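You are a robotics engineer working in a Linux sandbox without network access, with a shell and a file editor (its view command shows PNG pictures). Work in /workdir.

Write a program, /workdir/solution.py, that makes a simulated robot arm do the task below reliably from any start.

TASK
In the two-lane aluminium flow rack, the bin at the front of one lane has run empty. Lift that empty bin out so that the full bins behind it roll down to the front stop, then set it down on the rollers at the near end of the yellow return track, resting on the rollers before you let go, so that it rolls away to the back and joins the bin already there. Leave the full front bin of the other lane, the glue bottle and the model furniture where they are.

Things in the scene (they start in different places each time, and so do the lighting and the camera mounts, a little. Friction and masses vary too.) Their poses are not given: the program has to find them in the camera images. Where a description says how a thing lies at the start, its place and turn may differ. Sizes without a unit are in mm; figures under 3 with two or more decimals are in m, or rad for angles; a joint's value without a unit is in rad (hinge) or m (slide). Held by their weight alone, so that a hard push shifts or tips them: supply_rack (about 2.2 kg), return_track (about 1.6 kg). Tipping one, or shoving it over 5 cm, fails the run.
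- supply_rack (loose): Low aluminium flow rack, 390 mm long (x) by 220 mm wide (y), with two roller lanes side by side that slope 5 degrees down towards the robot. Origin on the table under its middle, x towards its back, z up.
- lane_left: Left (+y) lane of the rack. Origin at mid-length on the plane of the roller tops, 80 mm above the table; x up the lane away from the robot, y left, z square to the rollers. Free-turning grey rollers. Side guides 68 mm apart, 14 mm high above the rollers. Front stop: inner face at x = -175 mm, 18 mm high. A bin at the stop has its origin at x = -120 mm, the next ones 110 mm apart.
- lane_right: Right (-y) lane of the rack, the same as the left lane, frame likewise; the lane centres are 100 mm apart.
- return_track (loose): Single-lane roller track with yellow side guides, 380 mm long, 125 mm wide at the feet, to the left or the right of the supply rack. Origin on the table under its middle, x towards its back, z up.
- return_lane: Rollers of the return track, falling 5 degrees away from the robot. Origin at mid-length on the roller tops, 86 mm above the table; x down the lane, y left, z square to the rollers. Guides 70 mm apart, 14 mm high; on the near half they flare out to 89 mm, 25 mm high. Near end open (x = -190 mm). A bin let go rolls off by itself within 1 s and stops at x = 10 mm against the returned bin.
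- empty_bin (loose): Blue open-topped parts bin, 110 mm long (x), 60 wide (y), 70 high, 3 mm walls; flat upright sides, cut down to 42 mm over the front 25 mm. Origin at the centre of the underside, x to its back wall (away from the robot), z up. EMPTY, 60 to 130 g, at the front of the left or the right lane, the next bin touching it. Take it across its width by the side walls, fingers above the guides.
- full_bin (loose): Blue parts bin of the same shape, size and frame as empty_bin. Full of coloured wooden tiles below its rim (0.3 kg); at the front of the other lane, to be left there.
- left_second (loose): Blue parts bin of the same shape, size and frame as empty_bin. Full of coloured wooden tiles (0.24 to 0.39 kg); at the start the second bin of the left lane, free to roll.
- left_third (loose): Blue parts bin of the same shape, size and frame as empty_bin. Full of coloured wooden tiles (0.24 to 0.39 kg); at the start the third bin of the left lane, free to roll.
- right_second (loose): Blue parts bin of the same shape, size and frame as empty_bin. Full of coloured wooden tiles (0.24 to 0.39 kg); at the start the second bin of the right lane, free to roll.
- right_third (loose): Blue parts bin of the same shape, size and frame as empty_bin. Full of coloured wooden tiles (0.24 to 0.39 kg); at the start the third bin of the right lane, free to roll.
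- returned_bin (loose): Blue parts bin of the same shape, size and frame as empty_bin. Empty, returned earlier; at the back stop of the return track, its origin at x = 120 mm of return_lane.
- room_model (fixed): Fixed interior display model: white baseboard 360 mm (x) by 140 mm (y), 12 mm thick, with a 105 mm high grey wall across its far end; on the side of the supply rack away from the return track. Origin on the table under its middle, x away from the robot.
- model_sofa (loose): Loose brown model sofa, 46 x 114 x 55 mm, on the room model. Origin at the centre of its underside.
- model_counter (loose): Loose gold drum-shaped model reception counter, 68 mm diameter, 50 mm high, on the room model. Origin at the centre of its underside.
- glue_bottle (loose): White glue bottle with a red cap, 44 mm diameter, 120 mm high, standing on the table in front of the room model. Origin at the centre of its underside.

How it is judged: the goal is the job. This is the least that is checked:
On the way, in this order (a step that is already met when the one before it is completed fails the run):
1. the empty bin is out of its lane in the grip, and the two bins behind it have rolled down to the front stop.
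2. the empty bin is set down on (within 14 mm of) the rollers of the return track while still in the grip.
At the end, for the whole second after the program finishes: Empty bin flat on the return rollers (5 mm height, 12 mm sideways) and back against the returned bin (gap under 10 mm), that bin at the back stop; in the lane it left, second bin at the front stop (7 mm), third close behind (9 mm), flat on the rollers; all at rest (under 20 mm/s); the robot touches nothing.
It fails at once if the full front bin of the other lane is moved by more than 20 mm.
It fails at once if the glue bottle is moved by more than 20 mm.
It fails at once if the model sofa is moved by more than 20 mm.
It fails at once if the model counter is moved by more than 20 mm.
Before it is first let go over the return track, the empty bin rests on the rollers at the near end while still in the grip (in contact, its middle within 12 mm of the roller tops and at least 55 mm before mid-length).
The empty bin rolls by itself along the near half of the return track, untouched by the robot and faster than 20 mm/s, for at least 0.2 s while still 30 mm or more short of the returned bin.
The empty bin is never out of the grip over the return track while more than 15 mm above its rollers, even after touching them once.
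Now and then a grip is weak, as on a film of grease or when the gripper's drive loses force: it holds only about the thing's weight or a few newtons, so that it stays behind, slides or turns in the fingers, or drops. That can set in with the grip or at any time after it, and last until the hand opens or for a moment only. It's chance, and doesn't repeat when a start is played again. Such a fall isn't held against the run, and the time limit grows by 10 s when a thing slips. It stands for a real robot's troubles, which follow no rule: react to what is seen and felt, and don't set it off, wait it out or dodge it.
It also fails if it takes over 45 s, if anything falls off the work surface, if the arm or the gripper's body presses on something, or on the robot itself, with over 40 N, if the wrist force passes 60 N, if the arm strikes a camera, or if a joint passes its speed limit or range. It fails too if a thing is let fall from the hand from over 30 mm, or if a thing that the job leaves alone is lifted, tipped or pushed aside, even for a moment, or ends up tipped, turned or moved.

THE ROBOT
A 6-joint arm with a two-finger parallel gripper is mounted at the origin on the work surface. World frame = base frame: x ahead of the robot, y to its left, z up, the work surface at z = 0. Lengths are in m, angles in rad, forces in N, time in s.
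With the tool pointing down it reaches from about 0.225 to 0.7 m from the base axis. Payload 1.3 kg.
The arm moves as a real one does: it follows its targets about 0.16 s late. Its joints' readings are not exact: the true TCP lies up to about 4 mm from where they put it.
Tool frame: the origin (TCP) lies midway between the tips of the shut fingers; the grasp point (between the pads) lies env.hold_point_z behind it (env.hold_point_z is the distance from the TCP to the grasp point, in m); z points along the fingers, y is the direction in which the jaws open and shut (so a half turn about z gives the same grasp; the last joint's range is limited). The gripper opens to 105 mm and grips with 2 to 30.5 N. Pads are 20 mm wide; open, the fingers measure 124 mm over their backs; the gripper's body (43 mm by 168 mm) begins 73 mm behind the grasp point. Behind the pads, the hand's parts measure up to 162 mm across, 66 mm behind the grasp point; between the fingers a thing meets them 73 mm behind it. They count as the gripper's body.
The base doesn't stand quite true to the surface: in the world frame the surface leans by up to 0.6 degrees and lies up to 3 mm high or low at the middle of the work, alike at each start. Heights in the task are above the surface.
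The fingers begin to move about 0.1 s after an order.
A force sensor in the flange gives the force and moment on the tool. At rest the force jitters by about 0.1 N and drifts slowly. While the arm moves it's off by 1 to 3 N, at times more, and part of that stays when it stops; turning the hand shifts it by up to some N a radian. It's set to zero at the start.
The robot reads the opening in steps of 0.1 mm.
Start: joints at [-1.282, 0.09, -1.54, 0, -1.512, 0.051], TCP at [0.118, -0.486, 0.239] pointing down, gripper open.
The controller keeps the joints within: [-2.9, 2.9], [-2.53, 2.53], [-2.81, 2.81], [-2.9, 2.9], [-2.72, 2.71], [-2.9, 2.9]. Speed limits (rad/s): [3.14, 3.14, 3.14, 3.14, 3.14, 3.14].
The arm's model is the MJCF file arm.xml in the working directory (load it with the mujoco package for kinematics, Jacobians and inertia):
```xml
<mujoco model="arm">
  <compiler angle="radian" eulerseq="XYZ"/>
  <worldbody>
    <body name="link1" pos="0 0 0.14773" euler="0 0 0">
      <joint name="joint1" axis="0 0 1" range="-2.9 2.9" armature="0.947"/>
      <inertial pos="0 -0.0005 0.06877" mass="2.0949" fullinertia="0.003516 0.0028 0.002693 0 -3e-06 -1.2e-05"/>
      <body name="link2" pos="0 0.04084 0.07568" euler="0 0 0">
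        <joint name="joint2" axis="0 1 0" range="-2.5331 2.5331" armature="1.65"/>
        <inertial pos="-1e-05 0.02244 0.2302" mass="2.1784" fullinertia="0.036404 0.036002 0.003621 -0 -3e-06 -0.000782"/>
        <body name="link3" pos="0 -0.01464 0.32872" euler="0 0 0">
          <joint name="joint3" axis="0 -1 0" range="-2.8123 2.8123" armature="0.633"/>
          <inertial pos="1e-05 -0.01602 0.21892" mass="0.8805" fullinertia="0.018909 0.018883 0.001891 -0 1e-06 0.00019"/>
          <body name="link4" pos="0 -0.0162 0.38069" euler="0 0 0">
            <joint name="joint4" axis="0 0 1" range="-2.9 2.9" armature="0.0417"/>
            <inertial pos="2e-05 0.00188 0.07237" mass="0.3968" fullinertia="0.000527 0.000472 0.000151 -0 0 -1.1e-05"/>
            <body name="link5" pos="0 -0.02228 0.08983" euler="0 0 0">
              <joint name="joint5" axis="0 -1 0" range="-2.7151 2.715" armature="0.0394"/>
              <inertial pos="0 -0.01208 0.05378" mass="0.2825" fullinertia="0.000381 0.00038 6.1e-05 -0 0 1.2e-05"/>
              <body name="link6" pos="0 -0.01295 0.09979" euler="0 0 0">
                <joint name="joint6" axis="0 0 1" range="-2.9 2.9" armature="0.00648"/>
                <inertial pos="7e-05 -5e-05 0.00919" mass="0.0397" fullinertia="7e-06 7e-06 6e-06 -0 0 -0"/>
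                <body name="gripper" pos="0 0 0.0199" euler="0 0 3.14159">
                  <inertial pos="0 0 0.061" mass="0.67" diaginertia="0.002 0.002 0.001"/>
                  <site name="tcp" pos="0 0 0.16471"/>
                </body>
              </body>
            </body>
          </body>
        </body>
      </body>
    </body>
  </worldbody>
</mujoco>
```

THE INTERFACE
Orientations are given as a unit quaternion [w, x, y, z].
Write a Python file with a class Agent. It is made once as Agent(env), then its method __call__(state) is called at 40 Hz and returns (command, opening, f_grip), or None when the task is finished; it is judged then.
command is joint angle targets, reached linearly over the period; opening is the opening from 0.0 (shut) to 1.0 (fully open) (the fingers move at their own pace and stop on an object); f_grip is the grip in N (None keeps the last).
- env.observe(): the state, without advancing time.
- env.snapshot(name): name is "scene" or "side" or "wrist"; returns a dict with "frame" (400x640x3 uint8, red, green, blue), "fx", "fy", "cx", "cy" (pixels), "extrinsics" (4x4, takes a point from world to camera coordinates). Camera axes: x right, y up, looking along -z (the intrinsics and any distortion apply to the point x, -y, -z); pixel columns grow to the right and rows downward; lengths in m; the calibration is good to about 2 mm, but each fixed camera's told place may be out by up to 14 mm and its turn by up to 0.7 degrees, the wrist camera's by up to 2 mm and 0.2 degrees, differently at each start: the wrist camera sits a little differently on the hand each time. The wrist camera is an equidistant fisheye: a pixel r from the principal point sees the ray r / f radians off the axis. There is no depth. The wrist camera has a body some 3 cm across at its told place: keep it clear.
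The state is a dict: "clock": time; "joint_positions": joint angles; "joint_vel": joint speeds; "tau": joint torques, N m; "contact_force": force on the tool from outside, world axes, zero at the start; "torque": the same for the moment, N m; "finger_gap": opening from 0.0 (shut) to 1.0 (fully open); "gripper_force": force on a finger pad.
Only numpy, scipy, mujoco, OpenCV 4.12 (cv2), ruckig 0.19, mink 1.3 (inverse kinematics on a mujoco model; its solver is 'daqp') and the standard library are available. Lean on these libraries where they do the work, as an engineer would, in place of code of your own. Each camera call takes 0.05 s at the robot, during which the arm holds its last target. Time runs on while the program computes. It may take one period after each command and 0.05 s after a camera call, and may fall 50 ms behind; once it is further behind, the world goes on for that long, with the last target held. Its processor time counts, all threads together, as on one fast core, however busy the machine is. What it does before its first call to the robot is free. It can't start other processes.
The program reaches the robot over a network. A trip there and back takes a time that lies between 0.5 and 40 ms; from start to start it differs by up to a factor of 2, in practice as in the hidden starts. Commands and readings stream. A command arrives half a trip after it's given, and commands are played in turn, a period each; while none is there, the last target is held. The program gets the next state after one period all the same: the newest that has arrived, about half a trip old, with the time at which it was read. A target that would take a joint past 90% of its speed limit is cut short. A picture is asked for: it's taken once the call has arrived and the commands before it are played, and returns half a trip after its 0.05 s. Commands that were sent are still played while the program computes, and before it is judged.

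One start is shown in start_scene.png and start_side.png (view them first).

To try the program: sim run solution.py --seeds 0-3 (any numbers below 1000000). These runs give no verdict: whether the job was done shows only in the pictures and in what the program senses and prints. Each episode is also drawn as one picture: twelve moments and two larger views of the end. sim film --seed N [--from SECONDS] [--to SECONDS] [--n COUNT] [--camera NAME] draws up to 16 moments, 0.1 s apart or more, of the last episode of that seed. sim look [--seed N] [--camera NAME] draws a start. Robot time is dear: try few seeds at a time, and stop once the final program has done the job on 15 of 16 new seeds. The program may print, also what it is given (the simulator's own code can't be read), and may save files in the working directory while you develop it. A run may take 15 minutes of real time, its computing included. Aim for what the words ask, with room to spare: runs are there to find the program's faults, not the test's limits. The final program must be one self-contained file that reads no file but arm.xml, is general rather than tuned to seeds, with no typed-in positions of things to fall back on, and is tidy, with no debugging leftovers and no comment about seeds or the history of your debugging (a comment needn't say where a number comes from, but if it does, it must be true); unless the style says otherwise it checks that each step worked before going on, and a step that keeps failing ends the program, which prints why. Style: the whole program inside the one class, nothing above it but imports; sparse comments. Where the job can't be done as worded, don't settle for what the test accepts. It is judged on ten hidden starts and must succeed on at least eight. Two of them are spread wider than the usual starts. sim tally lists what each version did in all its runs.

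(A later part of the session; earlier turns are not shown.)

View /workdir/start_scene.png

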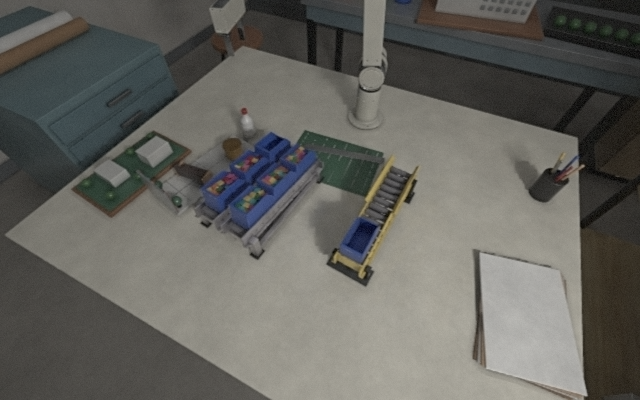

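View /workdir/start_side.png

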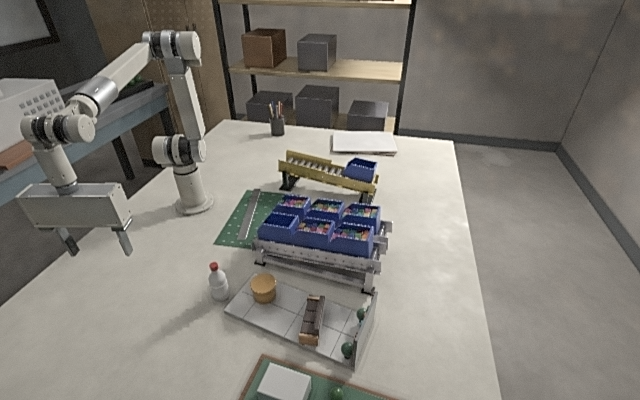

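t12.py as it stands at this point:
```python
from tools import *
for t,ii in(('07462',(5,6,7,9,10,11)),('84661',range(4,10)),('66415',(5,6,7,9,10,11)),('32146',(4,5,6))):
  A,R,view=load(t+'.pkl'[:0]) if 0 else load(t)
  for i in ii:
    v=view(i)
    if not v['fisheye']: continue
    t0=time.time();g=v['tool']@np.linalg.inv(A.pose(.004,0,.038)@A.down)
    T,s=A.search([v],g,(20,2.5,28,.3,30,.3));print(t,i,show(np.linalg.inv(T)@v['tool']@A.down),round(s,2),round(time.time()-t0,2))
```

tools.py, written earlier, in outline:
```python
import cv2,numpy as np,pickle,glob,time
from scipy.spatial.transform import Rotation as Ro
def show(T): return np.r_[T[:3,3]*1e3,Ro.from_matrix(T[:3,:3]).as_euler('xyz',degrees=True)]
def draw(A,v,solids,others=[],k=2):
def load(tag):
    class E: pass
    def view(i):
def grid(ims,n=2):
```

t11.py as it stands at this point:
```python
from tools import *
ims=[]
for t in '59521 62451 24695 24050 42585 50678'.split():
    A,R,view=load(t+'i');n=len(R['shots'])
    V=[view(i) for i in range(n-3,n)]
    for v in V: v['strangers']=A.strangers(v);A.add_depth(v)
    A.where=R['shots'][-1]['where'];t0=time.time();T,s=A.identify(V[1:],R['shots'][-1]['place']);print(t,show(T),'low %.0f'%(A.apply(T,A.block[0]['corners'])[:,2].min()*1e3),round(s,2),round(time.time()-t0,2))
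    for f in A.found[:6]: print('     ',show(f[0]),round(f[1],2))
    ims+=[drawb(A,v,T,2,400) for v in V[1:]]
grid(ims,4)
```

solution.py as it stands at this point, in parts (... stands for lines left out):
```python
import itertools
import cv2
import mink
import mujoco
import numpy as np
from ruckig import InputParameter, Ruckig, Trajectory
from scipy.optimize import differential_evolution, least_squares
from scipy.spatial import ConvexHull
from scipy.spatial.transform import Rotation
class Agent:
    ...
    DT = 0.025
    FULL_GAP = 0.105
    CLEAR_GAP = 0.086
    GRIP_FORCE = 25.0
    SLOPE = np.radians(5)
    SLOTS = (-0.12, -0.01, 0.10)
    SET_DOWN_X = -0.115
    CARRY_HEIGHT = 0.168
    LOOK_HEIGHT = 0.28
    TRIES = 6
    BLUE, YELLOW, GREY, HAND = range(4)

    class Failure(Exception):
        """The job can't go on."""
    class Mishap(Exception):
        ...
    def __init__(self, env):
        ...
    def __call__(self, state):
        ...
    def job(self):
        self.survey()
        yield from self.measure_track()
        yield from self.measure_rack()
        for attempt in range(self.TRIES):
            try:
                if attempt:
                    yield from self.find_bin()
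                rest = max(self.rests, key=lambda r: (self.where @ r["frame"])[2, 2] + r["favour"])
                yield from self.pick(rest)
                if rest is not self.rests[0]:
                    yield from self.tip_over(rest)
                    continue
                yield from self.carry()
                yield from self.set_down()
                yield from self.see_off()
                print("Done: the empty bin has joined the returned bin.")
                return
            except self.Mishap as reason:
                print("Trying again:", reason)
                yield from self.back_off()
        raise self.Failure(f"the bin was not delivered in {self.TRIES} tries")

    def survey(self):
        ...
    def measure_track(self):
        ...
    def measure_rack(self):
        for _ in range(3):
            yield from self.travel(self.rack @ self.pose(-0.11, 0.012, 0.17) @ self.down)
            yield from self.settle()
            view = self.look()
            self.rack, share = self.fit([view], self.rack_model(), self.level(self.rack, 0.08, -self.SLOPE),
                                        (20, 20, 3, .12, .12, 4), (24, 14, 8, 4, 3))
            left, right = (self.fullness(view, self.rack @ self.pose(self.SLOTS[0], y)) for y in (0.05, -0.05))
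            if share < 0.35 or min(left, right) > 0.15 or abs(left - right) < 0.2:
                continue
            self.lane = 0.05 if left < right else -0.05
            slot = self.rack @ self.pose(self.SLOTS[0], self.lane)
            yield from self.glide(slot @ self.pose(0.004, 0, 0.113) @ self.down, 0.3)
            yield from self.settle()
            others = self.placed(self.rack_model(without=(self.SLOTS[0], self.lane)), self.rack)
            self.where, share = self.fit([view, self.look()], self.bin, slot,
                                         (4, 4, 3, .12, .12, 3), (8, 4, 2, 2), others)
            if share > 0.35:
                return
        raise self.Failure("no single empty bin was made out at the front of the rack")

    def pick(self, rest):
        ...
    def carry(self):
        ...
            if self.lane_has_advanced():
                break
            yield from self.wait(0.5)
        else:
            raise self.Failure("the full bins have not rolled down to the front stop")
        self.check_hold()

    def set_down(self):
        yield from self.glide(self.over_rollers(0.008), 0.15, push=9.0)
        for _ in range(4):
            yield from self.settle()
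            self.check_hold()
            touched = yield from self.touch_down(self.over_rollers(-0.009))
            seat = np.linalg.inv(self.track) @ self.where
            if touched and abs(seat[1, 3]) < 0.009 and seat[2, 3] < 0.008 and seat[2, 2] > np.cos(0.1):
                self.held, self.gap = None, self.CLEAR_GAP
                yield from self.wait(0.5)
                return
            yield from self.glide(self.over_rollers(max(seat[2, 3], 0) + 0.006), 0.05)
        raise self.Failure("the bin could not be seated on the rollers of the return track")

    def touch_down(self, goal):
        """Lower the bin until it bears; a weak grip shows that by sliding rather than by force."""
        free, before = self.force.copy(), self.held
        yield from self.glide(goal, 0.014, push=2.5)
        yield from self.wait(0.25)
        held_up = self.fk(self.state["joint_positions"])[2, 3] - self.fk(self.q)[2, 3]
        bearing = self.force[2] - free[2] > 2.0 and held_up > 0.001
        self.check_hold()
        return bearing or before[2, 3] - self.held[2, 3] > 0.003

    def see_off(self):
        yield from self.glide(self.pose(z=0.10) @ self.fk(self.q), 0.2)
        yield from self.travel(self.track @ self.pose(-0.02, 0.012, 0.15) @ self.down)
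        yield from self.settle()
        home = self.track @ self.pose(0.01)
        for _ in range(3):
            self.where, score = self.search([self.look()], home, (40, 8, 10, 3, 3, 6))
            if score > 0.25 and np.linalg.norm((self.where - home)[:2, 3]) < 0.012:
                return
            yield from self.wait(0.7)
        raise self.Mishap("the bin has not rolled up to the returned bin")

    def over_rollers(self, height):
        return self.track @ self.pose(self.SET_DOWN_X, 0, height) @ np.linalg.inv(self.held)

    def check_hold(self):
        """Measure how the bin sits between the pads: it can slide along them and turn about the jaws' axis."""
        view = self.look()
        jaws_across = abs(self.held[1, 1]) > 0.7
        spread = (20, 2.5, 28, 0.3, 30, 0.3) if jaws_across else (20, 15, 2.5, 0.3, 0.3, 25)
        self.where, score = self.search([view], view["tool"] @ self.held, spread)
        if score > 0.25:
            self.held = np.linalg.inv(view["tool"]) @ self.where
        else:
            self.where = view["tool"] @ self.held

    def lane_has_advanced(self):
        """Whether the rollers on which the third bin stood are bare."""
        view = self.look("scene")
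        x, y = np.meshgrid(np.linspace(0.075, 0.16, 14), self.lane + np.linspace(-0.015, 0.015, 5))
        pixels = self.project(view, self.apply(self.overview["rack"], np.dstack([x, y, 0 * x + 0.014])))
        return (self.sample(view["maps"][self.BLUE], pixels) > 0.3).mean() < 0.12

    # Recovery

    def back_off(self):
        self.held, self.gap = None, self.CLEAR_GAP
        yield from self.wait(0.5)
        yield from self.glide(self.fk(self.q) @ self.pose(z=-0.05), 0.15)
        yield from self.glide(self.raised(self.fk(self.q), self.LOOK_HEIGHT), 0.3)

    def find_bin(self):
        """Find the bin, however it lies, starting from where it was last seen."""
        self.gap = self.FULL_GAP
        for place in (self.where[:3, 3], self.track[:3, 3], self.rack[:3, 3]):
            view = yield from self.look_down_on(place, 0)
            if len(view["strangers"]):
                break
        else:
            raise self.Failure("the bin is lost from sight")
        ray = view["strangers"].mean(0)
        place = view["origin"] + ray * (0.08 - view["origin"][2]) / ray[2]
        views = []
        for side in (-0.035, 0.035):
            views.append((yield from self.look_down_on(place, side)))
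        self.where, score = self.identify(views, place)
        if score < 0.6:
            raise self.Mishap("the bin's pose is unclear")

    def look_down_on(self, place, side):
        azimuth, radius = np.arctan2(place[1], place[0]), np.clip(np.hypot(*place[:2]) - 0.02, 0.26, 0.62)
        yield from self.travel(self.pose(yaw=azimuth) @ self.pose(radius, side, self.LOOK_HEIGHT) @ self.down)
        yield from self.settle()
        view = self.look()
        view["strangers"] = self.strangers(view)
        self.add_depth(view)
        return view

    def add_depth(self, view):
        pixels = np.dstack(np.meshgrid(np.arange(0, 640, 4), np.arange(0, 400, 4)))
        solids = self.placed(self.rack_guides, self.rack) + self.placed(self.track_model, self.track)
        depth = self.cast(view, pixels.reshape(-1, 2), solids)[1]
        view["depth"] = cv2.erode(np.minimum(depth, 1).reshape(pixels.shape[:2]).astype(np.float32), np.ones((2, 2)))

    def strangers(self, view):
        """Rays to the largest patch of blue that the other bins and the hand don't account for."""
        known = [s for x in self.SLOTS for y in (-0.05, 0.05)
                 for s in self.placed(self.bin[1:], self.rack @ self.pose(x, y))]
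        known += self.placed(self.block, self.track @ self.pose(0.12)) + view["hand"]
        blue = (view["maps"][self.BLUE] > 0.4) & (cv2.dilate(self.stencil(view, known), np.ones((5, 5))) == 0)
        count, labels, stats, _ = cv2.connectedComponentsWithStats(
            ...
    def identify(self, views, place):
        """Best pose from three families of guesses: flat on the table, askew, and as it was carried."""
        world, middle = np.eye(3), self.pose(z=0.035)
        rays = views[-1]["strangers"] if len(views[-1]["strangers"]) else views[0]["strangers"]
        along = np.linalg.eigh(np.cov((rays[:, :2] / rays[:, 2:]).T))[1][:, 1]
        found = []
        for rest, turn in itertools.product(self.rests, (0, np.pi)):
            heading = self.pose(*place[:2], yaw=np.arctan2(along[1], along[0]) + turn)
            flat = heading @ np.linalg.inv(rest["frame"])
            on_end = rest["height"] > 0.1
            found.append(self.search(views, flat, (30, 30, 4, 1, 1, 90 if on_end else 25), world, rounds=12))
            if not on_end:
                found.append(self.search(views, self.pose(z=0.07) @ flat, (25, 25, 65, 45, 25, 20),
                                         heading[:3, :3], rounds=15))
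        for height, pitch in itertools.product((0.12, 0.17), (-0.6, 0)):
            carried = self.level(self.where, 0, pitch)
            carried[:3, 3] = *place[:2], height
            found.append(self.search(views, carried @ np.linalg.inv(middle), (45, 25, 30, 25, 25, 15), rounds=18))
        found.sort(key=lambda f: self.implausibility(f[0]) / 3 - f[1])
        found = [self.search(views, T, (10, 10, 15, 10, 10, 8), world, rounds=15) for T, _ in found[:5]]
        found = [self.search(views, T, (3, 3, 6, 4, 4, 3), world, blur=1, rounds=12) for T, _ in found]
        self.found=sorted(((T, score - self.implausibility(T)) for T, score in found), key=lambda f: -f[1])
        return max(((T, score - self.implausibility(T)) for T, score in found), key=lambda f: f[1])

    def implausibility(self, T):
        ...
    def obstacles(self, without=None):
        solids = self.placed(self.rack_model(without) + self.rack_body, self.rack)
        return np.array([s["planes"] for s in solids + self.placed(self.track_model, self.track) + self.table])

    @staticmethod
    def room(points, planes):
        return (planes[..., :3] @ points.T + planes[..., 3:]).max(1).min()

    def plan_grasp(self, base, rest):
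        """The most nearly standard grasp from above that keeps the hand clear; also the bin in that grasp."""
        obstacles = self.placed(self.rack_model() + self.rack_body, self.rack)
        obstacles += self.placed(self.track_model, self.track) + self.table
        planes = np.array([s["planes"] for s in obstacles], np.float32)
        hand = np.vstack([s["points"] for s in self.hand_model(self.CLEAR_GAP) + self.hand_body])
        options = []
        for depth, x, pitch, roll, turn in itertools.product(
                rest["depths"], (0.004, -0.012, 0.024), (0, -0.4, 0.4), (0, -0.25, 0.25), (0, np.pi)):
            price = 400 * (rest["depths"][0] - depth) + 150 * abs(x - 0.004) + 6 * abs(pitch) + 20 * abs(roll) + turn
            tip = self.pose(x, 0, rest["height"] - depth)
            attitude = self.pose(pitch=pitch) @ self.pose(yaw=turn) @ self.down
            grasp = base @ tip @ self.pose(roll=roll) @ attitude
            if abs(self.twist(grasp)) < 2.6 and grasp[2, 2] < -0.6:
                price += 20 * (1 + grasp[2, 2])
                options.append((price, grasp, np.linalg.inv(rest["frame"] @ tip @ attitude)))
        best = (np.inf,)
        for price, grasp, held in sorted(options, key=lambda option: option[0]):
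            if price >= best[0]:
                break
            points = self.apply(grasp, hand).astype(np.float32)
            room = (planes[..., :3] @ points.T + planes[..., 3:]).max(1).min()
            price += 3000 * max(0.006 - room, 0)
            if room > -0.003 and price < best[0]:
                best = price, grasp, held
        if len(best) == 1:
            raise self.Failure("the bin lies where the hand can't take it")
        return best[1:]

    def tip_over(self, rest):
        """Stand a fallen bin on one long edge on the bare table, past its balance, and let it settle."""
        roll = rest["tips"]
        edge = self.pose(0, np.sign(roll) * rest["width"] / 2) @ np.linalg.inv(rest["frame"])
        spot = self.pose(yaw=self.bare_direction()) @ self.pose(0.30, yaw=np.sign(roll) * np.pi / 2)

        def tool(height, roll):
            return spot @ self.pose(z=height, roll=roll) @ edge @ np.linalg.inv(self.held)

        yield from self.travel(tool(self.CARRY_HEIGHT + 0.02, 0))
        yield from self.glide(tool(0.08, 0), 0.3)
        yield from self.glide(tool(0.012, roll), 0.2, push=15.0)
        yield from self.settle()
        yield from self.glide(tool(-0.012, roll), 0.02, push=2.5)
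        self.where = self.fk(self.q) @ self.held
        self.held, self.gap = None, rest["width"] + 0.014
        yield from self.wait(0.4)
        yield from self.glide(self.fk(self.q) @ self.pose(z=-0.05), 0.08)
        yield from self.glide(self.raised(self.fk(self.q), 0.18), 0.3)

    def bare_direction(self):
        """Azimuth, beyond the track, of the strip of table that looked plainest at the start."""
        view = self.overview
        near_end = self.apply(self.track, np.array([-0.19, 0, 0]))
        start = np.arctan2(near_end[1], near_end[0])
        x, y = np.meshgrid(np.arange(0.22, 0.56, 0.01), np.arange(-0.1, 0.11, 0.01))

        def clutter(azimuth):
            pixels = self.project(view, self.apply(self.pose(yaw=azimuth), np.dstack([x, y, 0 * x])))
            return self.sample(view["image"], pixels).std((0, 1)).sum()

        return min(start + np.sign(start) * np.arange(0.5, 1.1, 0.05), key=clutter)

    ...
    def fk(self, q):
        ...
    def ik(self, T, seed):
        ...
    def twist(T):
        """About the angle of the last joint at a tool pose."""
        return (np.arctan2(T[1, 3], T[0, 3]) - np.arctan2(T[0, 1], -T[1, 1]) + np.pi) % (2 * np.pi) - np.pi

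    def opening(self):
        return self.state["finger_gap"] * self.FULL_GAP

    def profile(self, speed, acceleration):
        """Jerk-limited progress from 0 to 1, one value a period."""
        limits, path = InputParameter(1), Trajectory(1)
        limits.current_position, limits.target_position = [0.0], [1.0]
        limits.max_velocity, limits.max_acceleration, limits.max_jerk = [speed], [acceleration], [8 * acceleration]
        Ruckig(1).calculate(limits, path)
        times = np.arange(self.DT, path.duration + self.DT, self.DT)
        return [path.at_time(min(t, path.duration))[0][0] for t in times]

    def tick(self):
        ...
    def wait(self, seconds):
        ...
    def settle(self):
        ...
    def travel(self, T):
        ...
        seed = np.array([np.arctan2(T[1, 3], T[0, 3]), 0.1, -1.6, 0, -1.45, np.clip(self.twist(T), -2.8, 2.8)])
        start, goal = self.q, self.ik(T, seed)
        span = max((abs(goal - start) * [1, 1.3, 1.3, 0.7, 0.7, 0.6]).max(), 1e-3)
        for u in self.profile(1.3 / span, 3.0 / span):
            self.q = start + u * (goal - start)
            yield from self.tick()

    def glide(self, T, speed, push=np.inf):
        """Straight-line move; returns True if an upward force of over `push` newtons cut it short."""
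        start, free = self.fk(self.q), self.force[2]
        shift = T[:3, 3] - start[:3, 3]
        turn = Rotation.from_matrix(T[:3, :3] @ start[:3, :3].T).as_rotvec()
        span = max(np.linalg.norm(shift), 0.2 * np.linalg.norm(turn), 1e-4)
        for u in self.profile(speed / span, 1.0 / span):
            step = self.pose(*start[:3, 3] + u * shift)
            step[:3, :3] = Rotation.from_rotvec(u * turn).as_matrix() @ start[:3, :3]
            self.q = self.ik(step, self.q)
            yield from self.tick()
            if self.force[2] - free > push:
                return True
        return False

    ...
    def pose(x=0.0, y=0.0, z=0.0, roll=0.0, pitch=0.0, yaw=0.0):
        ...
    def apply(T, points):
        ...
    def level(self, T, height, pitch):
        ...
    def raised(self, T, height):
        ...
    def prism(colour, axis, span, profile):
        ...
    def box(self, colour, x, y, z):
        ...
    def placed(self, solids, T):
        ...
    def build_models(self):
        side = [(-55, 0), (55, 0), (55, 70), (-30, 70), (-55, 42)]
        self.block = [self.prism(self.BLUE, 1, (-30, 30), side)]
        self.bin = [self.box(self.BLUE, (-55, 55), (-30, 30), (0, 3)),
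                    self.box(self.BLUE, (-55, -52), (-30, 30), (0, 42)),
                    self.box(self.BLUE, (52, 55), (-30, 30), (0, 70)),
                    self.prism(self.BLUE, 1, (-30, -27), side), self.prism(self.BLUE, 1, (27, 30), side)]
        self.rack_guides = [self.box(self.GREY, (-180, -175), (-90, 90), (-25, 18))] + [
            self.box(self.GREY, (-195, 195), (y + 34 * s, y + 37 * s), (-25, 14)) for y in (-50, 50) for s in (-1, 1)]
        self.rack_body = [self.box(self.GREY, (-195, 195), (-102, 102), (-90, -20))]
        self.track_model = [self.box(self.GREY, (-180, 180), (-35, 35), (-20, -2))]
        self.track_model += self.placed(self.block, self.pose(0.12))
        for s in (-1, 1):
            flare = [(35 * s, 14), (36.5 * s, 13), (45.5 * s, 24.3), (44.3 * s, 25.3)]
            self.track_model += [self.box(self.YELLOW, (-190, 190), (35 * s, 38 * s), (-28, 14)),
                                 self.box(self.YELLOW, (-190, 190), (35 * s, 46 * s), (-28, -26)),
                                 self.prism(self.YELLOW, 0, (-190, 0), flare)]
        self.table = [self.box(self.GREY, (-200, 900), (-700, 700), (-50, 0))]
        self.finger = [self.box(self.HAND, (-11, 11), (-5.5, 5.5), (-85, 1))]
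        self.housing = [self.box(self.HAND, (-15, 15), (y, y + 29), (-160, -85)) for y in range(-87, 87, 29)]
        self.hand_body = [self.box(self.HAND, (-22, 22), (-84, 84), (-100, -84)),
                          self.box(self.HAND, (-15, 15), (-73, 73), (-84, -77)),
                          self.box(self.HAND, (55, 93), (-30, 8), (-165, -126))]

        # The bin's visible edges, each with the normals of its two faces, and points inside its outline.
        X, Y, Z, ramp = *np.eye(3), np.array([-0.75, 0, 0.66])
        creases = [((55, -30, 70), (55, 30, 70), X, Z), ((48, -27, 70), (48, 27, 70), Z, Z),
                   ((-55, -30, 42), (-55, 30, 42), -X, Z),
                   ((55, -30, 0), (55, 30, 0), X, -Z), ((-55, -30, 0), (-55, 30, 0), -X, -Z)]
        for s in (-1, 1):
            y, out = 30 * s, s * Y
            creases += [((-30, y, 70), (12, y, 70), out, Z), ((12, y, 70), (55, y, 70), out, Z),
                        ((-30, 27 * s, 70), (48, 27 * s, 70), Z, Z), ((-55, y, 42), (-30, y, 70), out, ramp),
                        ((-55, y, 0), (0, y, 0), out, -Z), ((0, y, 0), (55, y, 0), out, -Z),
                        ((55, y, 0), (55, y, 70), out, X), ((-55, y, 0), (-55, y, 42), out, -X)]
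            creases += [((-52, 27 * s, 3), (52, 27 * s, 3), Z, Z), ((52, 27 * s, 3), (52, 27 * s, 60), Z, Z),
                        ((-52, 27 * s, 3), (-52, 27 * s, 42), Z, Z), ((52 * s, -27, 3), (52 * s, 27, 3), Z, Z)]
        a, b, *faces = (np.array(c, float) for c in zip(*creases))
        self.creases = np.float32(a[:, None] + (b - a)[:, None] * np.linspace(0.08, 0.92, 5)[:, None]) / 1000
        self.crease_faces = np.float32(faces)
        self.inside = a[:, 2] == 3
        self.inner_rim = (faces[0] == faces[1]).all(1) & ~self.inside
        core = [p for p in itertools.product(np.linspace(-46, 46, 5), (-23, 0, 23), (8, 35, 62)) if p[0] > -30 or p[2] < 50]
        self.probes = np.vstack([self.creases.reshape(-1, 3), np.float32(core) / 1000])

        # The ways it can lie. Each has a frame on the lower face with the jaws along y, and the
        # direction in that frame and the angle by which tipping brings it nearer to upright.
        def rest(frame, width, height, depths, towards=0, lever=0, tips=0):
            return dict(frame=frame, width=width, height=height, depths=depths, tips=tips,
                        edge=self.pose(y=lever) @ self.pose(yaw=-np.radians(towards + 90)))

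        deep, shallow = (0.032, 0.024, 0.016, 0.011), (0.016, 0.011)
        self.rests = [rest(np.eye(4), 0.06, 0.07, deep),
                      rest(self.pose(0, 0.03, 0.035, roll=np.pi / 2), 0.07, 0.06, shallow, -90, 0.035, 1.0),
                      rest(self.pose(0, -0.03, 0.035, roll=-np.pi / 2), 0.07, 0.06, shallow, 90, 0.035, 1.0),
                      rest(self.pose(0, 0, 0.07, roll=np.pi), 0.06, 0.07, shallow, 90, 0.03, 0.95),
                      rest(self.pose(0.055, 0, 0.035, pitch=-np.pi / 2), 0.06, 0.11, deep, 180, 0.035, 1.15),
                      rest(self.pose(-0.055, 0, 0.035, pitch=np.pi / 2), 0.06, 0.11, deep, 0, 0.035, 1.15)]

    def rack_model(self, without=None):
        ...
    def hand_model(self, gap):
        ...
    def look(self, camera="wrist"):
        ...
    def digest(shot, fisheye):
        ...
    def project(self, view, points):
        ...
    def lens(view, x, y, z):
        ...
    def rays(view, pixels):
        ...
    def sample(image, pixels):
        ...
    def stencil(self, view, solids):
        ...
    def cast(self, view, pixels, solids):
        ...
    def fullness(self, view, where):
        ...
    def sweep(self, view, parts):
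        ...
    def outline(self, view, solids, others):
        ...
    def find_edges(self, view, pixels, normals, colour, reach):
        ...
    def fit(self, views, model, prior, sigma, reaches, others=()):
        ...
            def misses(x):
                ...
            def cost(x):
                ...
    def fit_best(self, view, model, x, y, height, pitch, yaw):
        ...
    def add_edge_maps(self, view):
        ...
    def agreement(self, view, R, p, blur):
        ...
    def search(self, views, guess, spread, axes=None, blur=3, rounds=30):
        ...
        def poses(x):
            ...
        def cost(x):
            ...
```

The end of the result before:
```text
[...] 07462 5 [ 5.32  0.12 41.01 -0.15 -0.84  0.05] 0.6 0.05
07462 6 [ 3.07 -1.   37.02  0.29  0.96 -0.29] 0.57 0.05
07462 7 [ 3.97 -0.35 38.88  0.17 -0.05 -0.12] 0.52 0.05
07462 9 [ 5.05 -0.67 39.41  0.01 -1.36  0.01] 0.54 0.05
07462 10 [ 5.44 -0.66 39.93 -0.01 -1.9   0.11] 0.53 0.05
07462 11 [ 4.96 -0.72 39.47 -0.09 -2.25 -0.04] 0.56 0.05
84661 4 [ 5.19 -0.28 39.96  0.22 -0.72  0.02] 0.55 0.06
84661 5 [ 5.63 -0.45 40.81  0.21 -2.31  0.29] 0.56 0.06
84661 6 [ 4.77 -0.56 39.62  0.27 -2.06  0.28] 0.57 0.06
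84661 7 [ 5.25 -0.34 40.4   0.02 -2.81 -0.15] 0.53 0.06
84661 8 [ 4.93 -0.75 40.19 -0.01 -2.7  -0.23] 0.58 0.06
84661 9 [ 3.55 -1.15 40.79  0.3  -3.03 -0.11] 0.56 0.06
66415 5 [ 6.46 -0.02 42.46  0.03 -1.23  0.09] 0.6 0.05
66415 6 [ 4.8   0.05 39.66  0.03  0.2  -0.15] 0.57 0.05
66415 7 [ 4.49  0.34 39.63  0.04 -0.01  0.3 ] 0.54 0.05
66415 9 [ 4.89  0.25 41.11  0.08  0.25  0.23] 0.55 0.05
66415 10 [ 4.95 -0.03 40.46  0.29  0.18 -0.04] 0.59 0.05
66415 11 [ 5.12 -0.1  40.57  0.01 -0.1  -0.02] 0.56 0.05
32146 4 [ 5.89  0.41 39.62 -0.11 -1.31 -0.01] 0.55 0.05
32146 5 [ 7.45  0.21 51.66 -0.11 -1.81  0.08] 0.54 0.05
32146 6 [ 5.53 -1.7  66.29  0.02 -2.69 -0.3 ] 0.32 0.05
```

```bash
cd /workdir; python - <<'E'
s=open('solution.py').read()
def between(a,b,new):
    global s
    i=s.index(a);j=s.index(b);s=s[:i]+new+s[j:]
def rep(a,b):
    global s
    assert s.count(a)==1,(a,s.count(a));s=s.replace(a,b)
rep("        self.found=sorted(((T, score - self.implausibility(T)) for T, score in found), key=lambda f: -f[1])\n","")
rep("CARRY_HEIGHT = 0.168","CARRY_HEIGHT = 0.174")
rep('''                rest = max(self.rests, key=lambda r: (self.where @ r["frame"])[2, 2] + r["favour"])
                yield from self.pick(rest)
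                if rest is not self.rests[0]:
''','''                rest = max(self.rests, key=lambda r: (self.where @ r["frame"])[2, 2] - 0.3 * r["tips"])
                yield from self.grip(rest)
                yield from self.lift(rest)
                if rest["tips"]:
''')
between("    def pick(","    def set_down(",'''    def grip(self, rest):
        grasp, held = self.plan_grasp(self.where @ rest["frame"], rest)
        self.gap = self.CLEAR_GAP
        above = grasp @ self.pose(z=-0.06)
        if np.allclose(self.fk(self.q), above, atol=0.04):
            yield from self.wait(0.2)
        else:
            yield from self.travel(self.raised(above, 0.22))
            yield from self.glide(above, 0.3)
            yield from self.wait(0.15)
        if (yield from self.glide(grasp, 0.09, guard=9.0)):
            raise self.Mishap("the hand met something on its way to the bin")
        yield from self.settle()
        self.gap = 0.0
        for _ in range(30):
            yield from self.tick()
            if self.grip_is_firm():
                break
        yield from self.wait(0.1)
        if abs(self.opening() - rest["width"]) > 0.006 or not self.grip_is_firm():
            raise self.Mishap("the fingers did not close firmly on the bin")
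        self.held = held
        self.check_hold()

    def lift(self, rest):
        """Try the grip with a small lift, then raise the bin clear of everything."""
        grasp, where, held = self.fk(self.q), self.where, self.held
        base = where @ rest["frame"]
        up = base[:3, 2] if base[2, 2] > 0.98 else np.array([0, 0, 1.0])
        # In its lane the bin is eased off the front stop, so that it doesn't scrape up it.
        in_lane = np.linalg.norm(self.slot()[:3, 3] - base[:3, 3]) < 0.015
        caught = yield from self.glide(self.pose(*0.014 * up + 0.002 * in_lane * base[:3, 0]) @ grasp, 0.1, guard=10.0)
        yield from self.wait(0.2)
        self.check_hold()
        sound = not caught and self.held[2, 3] - held[2, 3] < 0.006 and self.grip_is_firm()
        clear = max(self.CARRY_HEIGHT, base[2, 3] + 0.03)
        while sound:
            rise = clear - self.apply(self.where, self.block[0]["corners"])[:, 2].min()
            if rise < 0.012:
                return
            caught = yield from self.glide(self.pose(*rise * up) @ self.fk(self.q), 0.25, guard=10.0)
            yield from self.wait(0.2)
            self.check_hold()
            sound = not caught and self.fk(self.q)[2, 3] < clear + 0.15
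        yield from self.glide(grasp, 0.05, guard=4.0)
        yield from self.wait(0.2)
        self.where = where
        raise self.Mishap("the bin did not come up with the hand")

    def carry(self):
        yield from self.travel(self.over_rollers(0.08))
        for _ in range(6):
            if self.lane_has_advanced():
                break
            yield from self.wait(0.5)
        else:
            raise self.Failure("the full bins have not rolled down to the front stop")
        self.check_hold()

''')
between("    def set_down(","    def lane_has_advanced(",'''    def set_down(self):
        yield from self.glide(self.over_rollers(0.008), 0.14, guard=9.0)
        for depth in (0.009, 0.011, 0.013, 0.015):
            yield from self.settle()
            self.check_hold()
            touched = yield from self.touch_down(self.over_rollers(-depth))
            seat = np.linalg.inv(self.track) @ self.where
            if touched and abs(seat[1, 3]) < 0.009 and seat[2, 3] < 0.008 and seat[2, 2] > np.cos(0.1):
                self.held, self.gap = None, self.CLEAR_GAP
                yield from self.wait(0.6)
                return
            yield from self.glide(self.over_rollers(0.004), 0.03)
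        raise self.Failure("the bin could not be seated on the rollers of the return track")

    def touch_down(self, goal):
        """Lower the bin until it bears; a weak grip shows that by sliding rather than by force."""
        free, held = self.force[2], self.held
        yield from self.glide(goal, 0.014, guard=2.5)
        yield from self.wait(0.25)
        held_up = self.fk(self.state["joint_positions"])[2, 3] - self.fk(self.q)[2, 3]
        bearing = self.force[2] - free > 2.0 and held_up > 0.001
        self.check_hold()
        return bearing or held[2, 3] - self.held[2, 3] > 0.004

    def see_off(self):
        yield from self.glide(self.pose(z=0.06) @ self.fk(self.q), 0.2)
        yield from self.travel(self.track @ self.pose(self.SET_DOWN_X, 0, 0.15, pitch=-0.3) @ self.down)
        yield from self.settle()
        home = self.track @ self.pose(0.01)
        for _ in range(3):
            self.where, score = self.search([self.look()], home, (40, 8, 6, 1, 1, 6))
            if score > 0.3 and np.linalg.norm((self.where - home)[:2, 3]) < 0.012:
                return
            yield from self.wait(0.7)
        raise self.Mishap("the bin has not rolled up to the returned bin")

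    def slot(self):
        return self.rack @ self.pose(self.SLOTS[0], self.lane)

    def over_rollers(self, height):
        return self.track @ self.pose(self.SET_DOWN_X, 0, height) @ np.linalg.inv(self.held)

    def check_hold(self):
        """Measure how the bin sits in the hand: it can slide between the pads and turn about the jaws' axis."""
        view = self.look()
        self.where = view["tool"] @ self.held
        if abs(self.held[1, 1]) < 0.7:
            return  # gripped by floor and rim, it shows too little of itself
        seen, score = self.search([view], self.where, (20, 2.5, 28, 0.2, 30, 0.2))
        if score > 0.3:
            self.where = self.search([view], seen, (2.5, 1, 3, 0.1, 3, 0.1), blur=1, rounds=12)[0]
            self.held = np.linalg.inv(view["tool"]) @ self.where

''')
rep('''            slot = self.rack @ self.pose(self.SLOTS[0], self.lane)
            yield from self.glide(slot @ self''','''            yield from self.glide(self.slot() @ self''')
rep("self.bin, slot,","self.bin, self.slot(),")
between("    def back_off(","    def add_depth(",'''    def back_off(self):
        self.held, self.gap = None, self.CLEAR_GAP
        yield from self.wait(0.4)
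        if self.fk(self.q)[2, 3] < 0.2:
            yield from self.glide(self.fk(self.q) @ self.pose(z=-0.04), 0.2)
        yield from self.glide(self.raised(self.fk(self.q), self.LOOK_HEIGHT - 0.02), 0.3)

    def find_bin(self):
        """Find the bin, however it lies, starting from where it is expected."""
        self.gap = self.FULL_GAP
        last = self.apply(self.where, np.array([0, 0, 0.035]))
        view = yield from self.look_down_on(last)
        seen, score = self.search([view], self.where, (25, 25, 8, 2, 2, 15), np.eye(3))
        seen, score = self.search([view], seen, (3, 3, 4, 1, 1, 3), np.eye(3), blur=1, rounds=12)
        if score - self.implausibility(seen) > 1.3:
            self.where = seen
            return
        places = [0.5 * last, self.track[:3, 3], self.rack[:3, 3]]
        while not len(view["strangers"]):
            if not places:
                raise self.Failure("the bin is lost from sight")
            view = yield from self.look_down_on(places.pop(0))
        ray = view["strangers"].mean(0)
        place = view["origin"] + ray * (0.08 - view["origin"][2]) / ray[2]
        views = [(yield from self.look_down_on(place, 0.05, -0.06)), (yield from self.look_down_on(place, -0.04, 0.04))]
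        if not all(len(view["strangers"]) for view in views):
            raise self.Mishap("the bin was not seen clearly")
        self.where, score = self.identify(views, place)
        if score < 0.9:
            raise self.Mishap("the way the bin lies is unclear")

    def look_down_on(self, place, ahead=-0.02, side=0.0):
        azimuth, radius = np.arctan2(place[1], place[0]), np.clip(np.hypot(*place[:2]) + ahead, 0.25, 0.64)
        yield from self.travel(self.pose(yaw=azimuth) @ self.pose(radius, side, self.LOOK_HEIGHT) @ self.down)
        yield from self.wait(0.3)
        view = self.look()
        view["strangers"] = self.strangers(view)
        self.add_depth(view)
        return view

''')
rep('''        rays = views[-1]["strangers"] if len(views[-1]["strangers"]) else views[0]["strangers"]
''','''        rays = views[-1]["strangers"]
''')
between("    def plan_grasp(","    # Motion",'''    def plan_grasp(self, base, rest):
        """The most nearly standard grasp from above that keeps the hand clear; also the bin in that grasp."""
        options = []
        for depth, x, pitch, roll, turn in itertools.product(
                rest["depths"], (0.004, -0.012, 0.024), (0, -0.45, 0.45), (0, -0.25, 0.25), (0, np.pi)):
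            tip = self.pose(x, 0, rest["height"] - depth)
            attitude = self.pose(pitch=pitch) @ self.pose(yaw=turn) @ self.down
            grasp = base @ tip @ self.pose(roll=roll) @ attitude
            wrist = np.linalg.norm(grasp[:2, 3] - 0.285 * grasp[:2, 2])
            if abs(self.twist(grasp)) < 2.6 and grasp[2, 2] < -0.6 and 0.19 < wrist < 0.73:
                price = (400 * (rest["depths"][0] - depth) + 150 * abs(x - 0.004) + 6 * abs(pitch) + 20 * abs(roll)
                         + 20 * (1 + grasp[2, 2]) + turn)
                options.append((price, grasp, np.linalg.inv(rest["frame"] @ tip @ attitude)))
        hand = np.vstack([s["points"] for s in self.hand_model(self.CLEAR_GAP) + self.hand_body])
        planes, best, best_price = self.obstacles(), None, np.inf
        for price, grasp, held in sorted(options, key=lambda option: option[0]):
            if price >= best_price:
                break
            room = self.room(self.apply(grasp, hand), planes)
            price += 3000 * max(0.006 - room, 0)
            if room > -0.001 and price < best_price:
                best, best_price = (grasp, held), price
        if best is None:
            raise self.Failure("the bin lies where the hand can't take it")
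        return best

    def tip_over(self, rest):
        """Stand a fallen bin on one edge on the bare table, past its balance, and let it settle."""
        spot = self.bare_spot(0.7 if rest["on_end"] else 0.0)

        def tipped(height, roll):
            return spot @ self.pose(z=height, roll=roll) @ rest["edge"] @ np.linalg.inv(rest["frame"])

        hand = np.linalg.inv(self.held)
        yield from self.travel(tipped(self.CARRY_HEIGHT, 0) @ hand)
        yield from self.glide(tipped(0.018, rest["tips"]) @ hand, 0.3, guard=15.0)
        yield from self.wait(0.3)
        yield from self.glide(tipped(-0.016, rest["tips"]) @ hand, 0.025, guard=2.5)
        self.where, self.held, self.gap = tipped(0, np.pi / 2), None, rest["width"] + 0.014
        yield from self.wait(0.35)
        yield from self.glide(self.fk(self.q) @ self.pose(z=-0.02 - rest["depths"][0]), 0.12)
        yield from self.glide(self.raised(self.fk(self.q), 0.15), 0.3)

    def bare_spot(self, skew):
        """Frame, y towards the robot, on the patch of table beyond the track that looked plainest at the start."""
        near_end = self.apply(self.track, np.array([-0.19, 0, 0]))
        start = np.arctan2(near_end[1], near_end[0])
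        x, y = np.meshgrid(np.arange(-0.1, 0.11, 0.01), np.arange(-0.24, 0.09, 0.01))

        def clutter(spot):
            pixels = self.project(self.overview, self.apply(spot, np.dstack([x, y, 0 * x])))
            return self.sample(self.overview["image"], pixels).std((0, 1)).sum()

        return min((self.pose(yaw=start + np.sign(start) * turn) @ self.pose(0.31, yaw=np.pi / 2 + np.sign(start) * skew)
                    for turn in np.arange(0.55, 1.0, 0.05)), key=clutter)

''')
rep('on_end = rest["height"] > 0.1\n            found','found')
rep('90 if on_end else','90 if rest["on_end"] else');rep('if not on_end:','if not rest["on_end"]:')
rep("depths=depths, tips=tips,","depths=depths, tips=tips, on_end=height > 0.1,")
rep("def glide(self, T, speed, push=np.inf):","def glide(self, T, speed, guard=np.inf):")
rep("returns True if an upward force of over `push` newtons cut it short.","returns True if the vertical force changed by over `guard` newtons and cut it short.")
rep('''            if self.force[2] - free > push:
''','''            if abs(self.force[2] - free) > guard:
                if speed > 0.03:
                    self.q = np.array(self.state["joint_positions"])  # the target has run on ahead of the arm
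''')
rep('''    def profile(''','''    def grip_is_firm(self):
        return self.state["gripper_force"] > 0.6 * self.GRIP_FORCE

    def profile(''')
rep('''        self.table = [self.box(self.GREY, (-200, 900), (-700, 700), (-50, 0))]''','''        self.table_and_base = [self.box(self.GREY, (-200, 900), (-700, 700), (-50, 0)),
                               self.box(self.GREY, (-70, 70), (-70, 70), (0, 300))]''')
rep('''        solids = self.placed(self.rack_model(without) + self.rack_body, self.rack)
        return np.array([s["planes"] for s in solids + self.placed(self.track_model, self.track) + self.table])
''','''        solids = self.placed(self.rack_model(without) + self.rack_body, self.rack)
        solids += self.placed(self.track_model + self.track_feet, self.track) + self.table_and_base
        return np.array([s["planes"] for s in solids])
''')
rep('''        self.table_and_base =''','''        self.track_feet = [self.box(self.GREY, (x - 10, x + 10), (-58, 58), (-100, -10)) for x in (-155, 155)]
        self.table_and_base =''')
open('solution.py','w').write(s)
E
python t12.py >/dev/null; cat > t13.py <<'E'
# offline: hold-check noise, grasp plans for the saved falls, and reachability of every tipping motion
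from tools import *
import itertools
for t,ii in(('07462',(5,6,7,9,10,11)),('84661',range(4,10)),('66415',(5,6,7,9,10,11))):
  A,R,view=load(t);A.held=np.linalg.inv(A.pose(.004,0,.038)@A.down);h=A.held
  for i in ii:
    v=view(i);A.held=h;A.look,l=(lambda:v),A.look;t0=time.time();A.check_hold();A.look=l;h=A.held;print(t,i,show(np.linalg.inv(h)@A.down),round(time.time()-t0,3))
for t in '59521 62451 24695 24050 42585 50678'.split():
    A,R,view=load(t+'i');n=len(R['shots']);A.overview=view(0);V=[view(i) for i in range(n-2,n)]
    for v in V: v['strangers']=A.strangers(v);A.add_depth(v)
    A.where=R['shots'][-1]['where'];T,s=A.identify(V,R['shots'][-1]['place'])
    k=max(range(6),key=lambda i:(T@A.rests[i]['frame'])[2,2]-.3*A.rests[i]['tips']);r=A.rests[k];t0=time.time()
    try: g,h=A.plan_grasp(T@r['frame'],r);print(t,k,show(np.linalg.inv(T@r['frame'])@g@A.down),round(time.time()-t0,2),show(A.bare_spot(0)),show(A.bare_spot(.7)))
    except A.Failure as e: print(t,k,e,time.time()-t0)
    if t in('59521','24050'):
      for k,turn,pitch in itertools.product(range(1,6),(0,np.pi),(0,.45,-.45)):
        r=A.rests[k];A.held=np.linalg.inv(r['frame']@A.pose(.004,0,r['height']-r['depths'][0],pitch=pitch)@A.pose(yaw=turn)@A.down)
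        A.q=np.array([0,.1,-1.6,0,-1.45,0.]);A.state=dict(finger_gap=.6,joint_positions=A.q);Q=[];low=1
        hand=np.vstack([s["corners"] for s in A.hand_model(.084) + A.hand_body])
        try:
            for _ in A.tip_over(r): Q.append(A.q);low=min(low,A.apply(A.fk(A.q),hand)[:,2].min())
            Q=np.array(Q);print('   ',k,round(turn),pitch,'t %.1f'%(len(Q)/40),'vmax %.2f'%(abs(np.diff(Q,axis=0)).max()*40),'low %.0f'%(low*1e3+16),abs(Q).max(0))
        except A.Failure as e: print('   ',k,round(turn),pitch,e,len(Q))
E
python t13.py
```

```text
07462 5 [ 4.08 -0.28 38.14  0.09 -1.33  0.12] 0.076
07462 6 [13.14  0.6  50.25 -0.2   0.12 -0.13] 0.074
07462 7 [ 3.27 -0.5  37.13  0.05 -0.06 -0.34] 0.073
07462 9 [ 3.46 -0.55 37.44 -0.03  0.02 -0.31] 0.074
07462 10 [ 2.99 -0.46 37.33  0.13 -0.28 -0.12] 0.072
07462 11 [ 3.24 -0.55 37.34  0.27 -1.08 -0.07] 0.072
84661 4 [ 3.66 -0.53 38.19  0.22 -0.26  0.02] 0.072
84661 5 [ 4.57 -0.47 39.12  0.28 -1.49  0.1 ] 0.073
84661 6 [ 4.01 -0.51 38.99  0.28 -2.59  0.09] 0.072
84661 7 [ 4.24 -0.56 39.14  0.23 -2.89  0.21] 0.072
84661 8 [ 4.11 -0.51 38.97  0.44 -2.84 -0.04] 0.074
84661 9 [ 2.51 -0.57 38.58  0.5  -3.43 -0.  ] 0.075
66415 5 [ 4.18  0.12 39.72  0.09  1.32  0.09] 0.072
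66415 6 [ 3.48  0.13 39.22  0.17  1.86 -0.04] 0.073
66415 7 [ 4.73  0.1  38.84  0.36 -0.45  0.12] 0.073
66415 9 [ 4.3   0.15 38.89  0.31 -0.26  0.25] 0.073
66415 10 [ 4.41  0.09 38.61  0.3   0.13  0.2 ] 0.072
66415 11 [ 4.45  0.13 38.41  0.34  0.02  0.16] 0.072
59521 0 [ 4.    0.   38.   -0.   25.78 -0.  ] 0.01 [ 124.22 -284.03    0.      0.      0.     23.62] [ 138.26 -277.46    0.      0.      0.    -13.62]
    1 0 0 t 5.9 vmax 1.87 low 8 [1.11 0.69 2.18 0.05 2.13 1.53]
    1 0 0.45 t 5.8 vmax 1.72 low 6 [0.88 0.7  2.2  0.39 2.11 1.54]
    1 0 -0.45 t 6.3 vmax 1.73 low 6 [1.5  0.69 2.15 0.43 2.13 1.89]
    1 3 0 t 5.9 vmax 2.07 low 8 [1.11 0.69 2.18 0.05 2.13 1.68]
    1 3 0.45 t 6.1 vmax 2.17 low 6 [0.88 0.7  2.2  0.39 2.11 2.07]
    1 3 -0.45 t 6.3 vmax 1.73 low 6 [1.5  0.69 2.15 0.43 2.13 1.65]
    2 0 0 t 5.9 vmax 1.98 low 8 [1.12 0.69 2.18 0.04 2.13 1.65]
    2 0 0.45 t 6.3 vmax 1.72 low 6 [1.52 0.7  2.14 0.42 2.13 1.63]
    2 0 -0.45 t 6.1 vmax 2.17 low 6 [0.9  0.69 2.21 0.4  2.11 2.05]
    2 3 0 t 5.9 vmax 1.87 low 8 [1.12 0.69 2.18 0.04 2.13 1.54]
    2 3 0.45 t 6.3 vmax 1.72 low 6 [1.52 0.7  2.14 0.42 2.13 1.91]
    2 3 -0.45 t 5.8 vmax 1.73 low 6 [0.9  0.69 2.21 0.4  2.11 1.55]
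    3 0 0 t 5.9 vmax 1.98 low 12 [1.12 0.66 2.15 0.03 2.1  1.65]
    3 0 0.45 t 6.2 vmax 1.76 low 9 [1.51 0.67 2.11 0.42 2.11 1.62]
    3 0 -0.45 t 6.0 vmax 2.17 low 9 [0.9  0.67 2.18 0.4  2.08 2.04]
    3 3 0 t 5.9 vmax 1.89 low 12 [1.12 0.66 2.15 0.03 2.1  1.54]
    3 3 0.45 t 6.2 vmax 1.76 low 9 [1.51 0.67 2.11 0.42 2.11 1.9 ]
    3 3 -0.45 t 5.7 vmax 1.77 low 9 [0.9  0.67 2.18 0.4  2.08 1.54]
    4 0 0 t 6.3 vmax 2.17 low 57 [1.45 0.81 2.09 0.41 2.22 2.81]
    4 0 0.45 t 6.2 vmax 1.90 low 60 [1.39 0.88 2.32 0.43 1.87 2.77]
    4 0 -0.45 t 6.5 vmax 2.17 low 41 [1.47 1.18 1.9  0.61 2.52 2.78]
    4 3 0 t 6.0 vmax 1.79 low 34 [1.45 0.81 2.09 0.41 2.22 0.88]
    4 3 0.45 t 6.2 vmax 1.84 low 60 [1.39 0.88 2.32 0.43 1.87 1.29]
    4 3 -0.45 t 6.3 vmax 1.70 low -32 [1.47 1.18 1.9  0.61 2.52 0.66]
    5 0 0 t 6.0 vmax 1.79 low 27 [1.45 0.84 2.08 0.41 2.23 0.86]
    5 0 0.45 t 6.3 vmax 1.70 low -39 [1.47 1.2  1.88 0.61 2.53 0.64]
    5 0 -0.45 t 6.2 vmax 1.84 low 52 [1.39 0.87 2.31 0.43 1.88 1.26]
    5 3 0 t 6.4 vmax 2.17 low 50 [1.45 0.84 2.08 0.41 2.23 2.81]
    5 3 0.45 t 6.5 vmax 2.17 low 34 [1.47 1.2  1.88 0.61 2.53 2.78]
    5 3 -0.45 t 6.2 vmax 1.95 low 52 [1.39 0.87 2.31 0.43 1.88 2.77]
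62451 3 the bin lies where the hand can't take it 0.017311811447143555
24695 1 [24.   -0.   44.   -0.   25.78 -0.  ] 0.01 [   6.83 -309.92    0.      0.      0.      1.26] [  53.07 -305.42    0.      0.      0.    -30.25]
24050 1 [ 4. -0. 44. -0.  0.  0.] 0.01 [ -55.8   304.94    0.      0.      0.   -169.63] [  52.15  305.58    0.      0.      0.   -149.58]
    1 0 0 t 6.5 vmax 1.87 low 8 [1.86 0.69 2.18 0.05 2.13 1.53]
    1 0 0.45 t 6.8 vmax 1.72 low 6 [2.26 0.7  2.2  0.39 2.11 1.54]
    1 0 -0.45 t 6.2 vmax 1.74 low 6 [1.58 0.69 2.15 0.43 2.13 1.89]
    1 3 0 t 6.5 vmax 1.87 low 8 [1.86 0.69 2.18 0.05 2.13 1.68]
    1 3 0.45 t 6.8 vmax 1.72 low 6 [2.26 0.7  2.2  0.39 2.11 2.07]
    1 3 -0.45 t 6.2 vmax 1.73 low 6 [1.58 0.69 2.15 0.43 2.13 1.65]
    2 0 0 t 6.5 vmax 1.87 low 8 [1.83 0.69 2.18 0.04 2.13 1.65]
    2 0 0.45 t 6.2 vmax 1.72 low 6 [1.56 0.7  2.14 0.42 2.13 1.63]
    2 0 -0.45 t 6.8 vmax 1.73 low 6 [2.24 0.69 2.21 0.4  2.11 2.05]
    2 3 0 t 6.5 vmax 1.87 low 8 [1.83 0.69 2.18 0.04 2.13 1.54]
    2 3 0.45 t 6.2 vmax 1.79 low 6 [1.56 0.7  2.14 0.42 2.13 1.91]
    2 3 -0.45 t 6.8 vmax 1.73 low 6 [2.24 0.69 2.21 0.4  2.11 1.55]
    3 0 0 t 6.5 vmax 1.89 low 12 [1.83 0.66 2.15 0.03 2.1  1.65]
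    3 0 0.45 t 6.2 vmax 1.76 low 9 [1.56 0.67 2.11 0.42 2.11 1.62]
    3 0 -0.45 t 6.8 vmax 1.77 low 9 [2.23 0.67 2.18 0.4  2.08 2.04]
    3 3 0 t 6.5 vmax 1.89 low 12 [1.83 0.66 2.15 0.03 2.1  1.54]
    3 3 0.45 t 6.2 vmax 1.77 low 9 [1.56 0.67 2.11 0.42 2.11 1.9 ]
    3 3 -0.45 t 6.8 vmax 1.77 low 9 [2.23 0.67 2.18 0.4  2.08 1.54]
    4 0 0 t 6.4 vmax 2.17 low 57 [1.82 0.81 2.09 0.32 2.19 2.89]
    4 0 0.45 t 6.2 vmax 2.11 low 60 [1.77 0.88 2.26 0.4  1.86 2.85]
    4 0 -0.45 t 6.6 vmax 2.12 low 41 [1.83 1.18 1.94 0.46 2.48 2.88]
    4 3 0 t 6.4 vmax 1.79 low 34 [1.82 0.81 2.09 0.32 2.19 0.7 ]
    4 3 0.45 t 6.2 vmax 1.84 low 60 [1.77 0.88 2.26 0.4  1.86 1.07]
    4 3 -0.45 t 6.6 vmax 1.70 low -32 [1.83 1.18 1.94 0.46 2.48 0.52]
    5 0 0 t 6.4 vmax 1.79 low 27 [1.82 0.84 2.08 0.32 2.2  0.68]
    5 0 0.45 t 6.7 vmax 1.70 low -39 [1.83 1.2  1.92 0.46 2.49 0.51]
    5 0 -0.45 t 6.2 vmax 1.84 low 52 [1.77 0.87 2.26 0.39 1.86 1.05]
    5 3 0 t 6.5 vmax 2.17 low 50 [1.82 0.84 2.08 0.32 2.2  2.89]
    5 3 0.45 t 6.7 vmax 2.11 low 34 [1.83 1.2  1.92 0.46 2.49 2.88]
    5 3 -0.45 t 6.2 vmax 2.17 low 52 [1.77 0.87 2.26 0.39 1.86 2.86]
42585 1 [ 4.  0. 44. -0.  0.  0.] 0.01 [  -6.32  309.94    0.      0.      0.   -178.83] [  -6.32  309.94    0.      0.      0.   -138.72]
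50678 3 [ 4.  0. 54. -0.  0.  0.] 0.01 [  26.5  -308.87    0.      0.      0.      4.9 ] [  57.2  -304.68    0.      0.      0.    -29.47]
```

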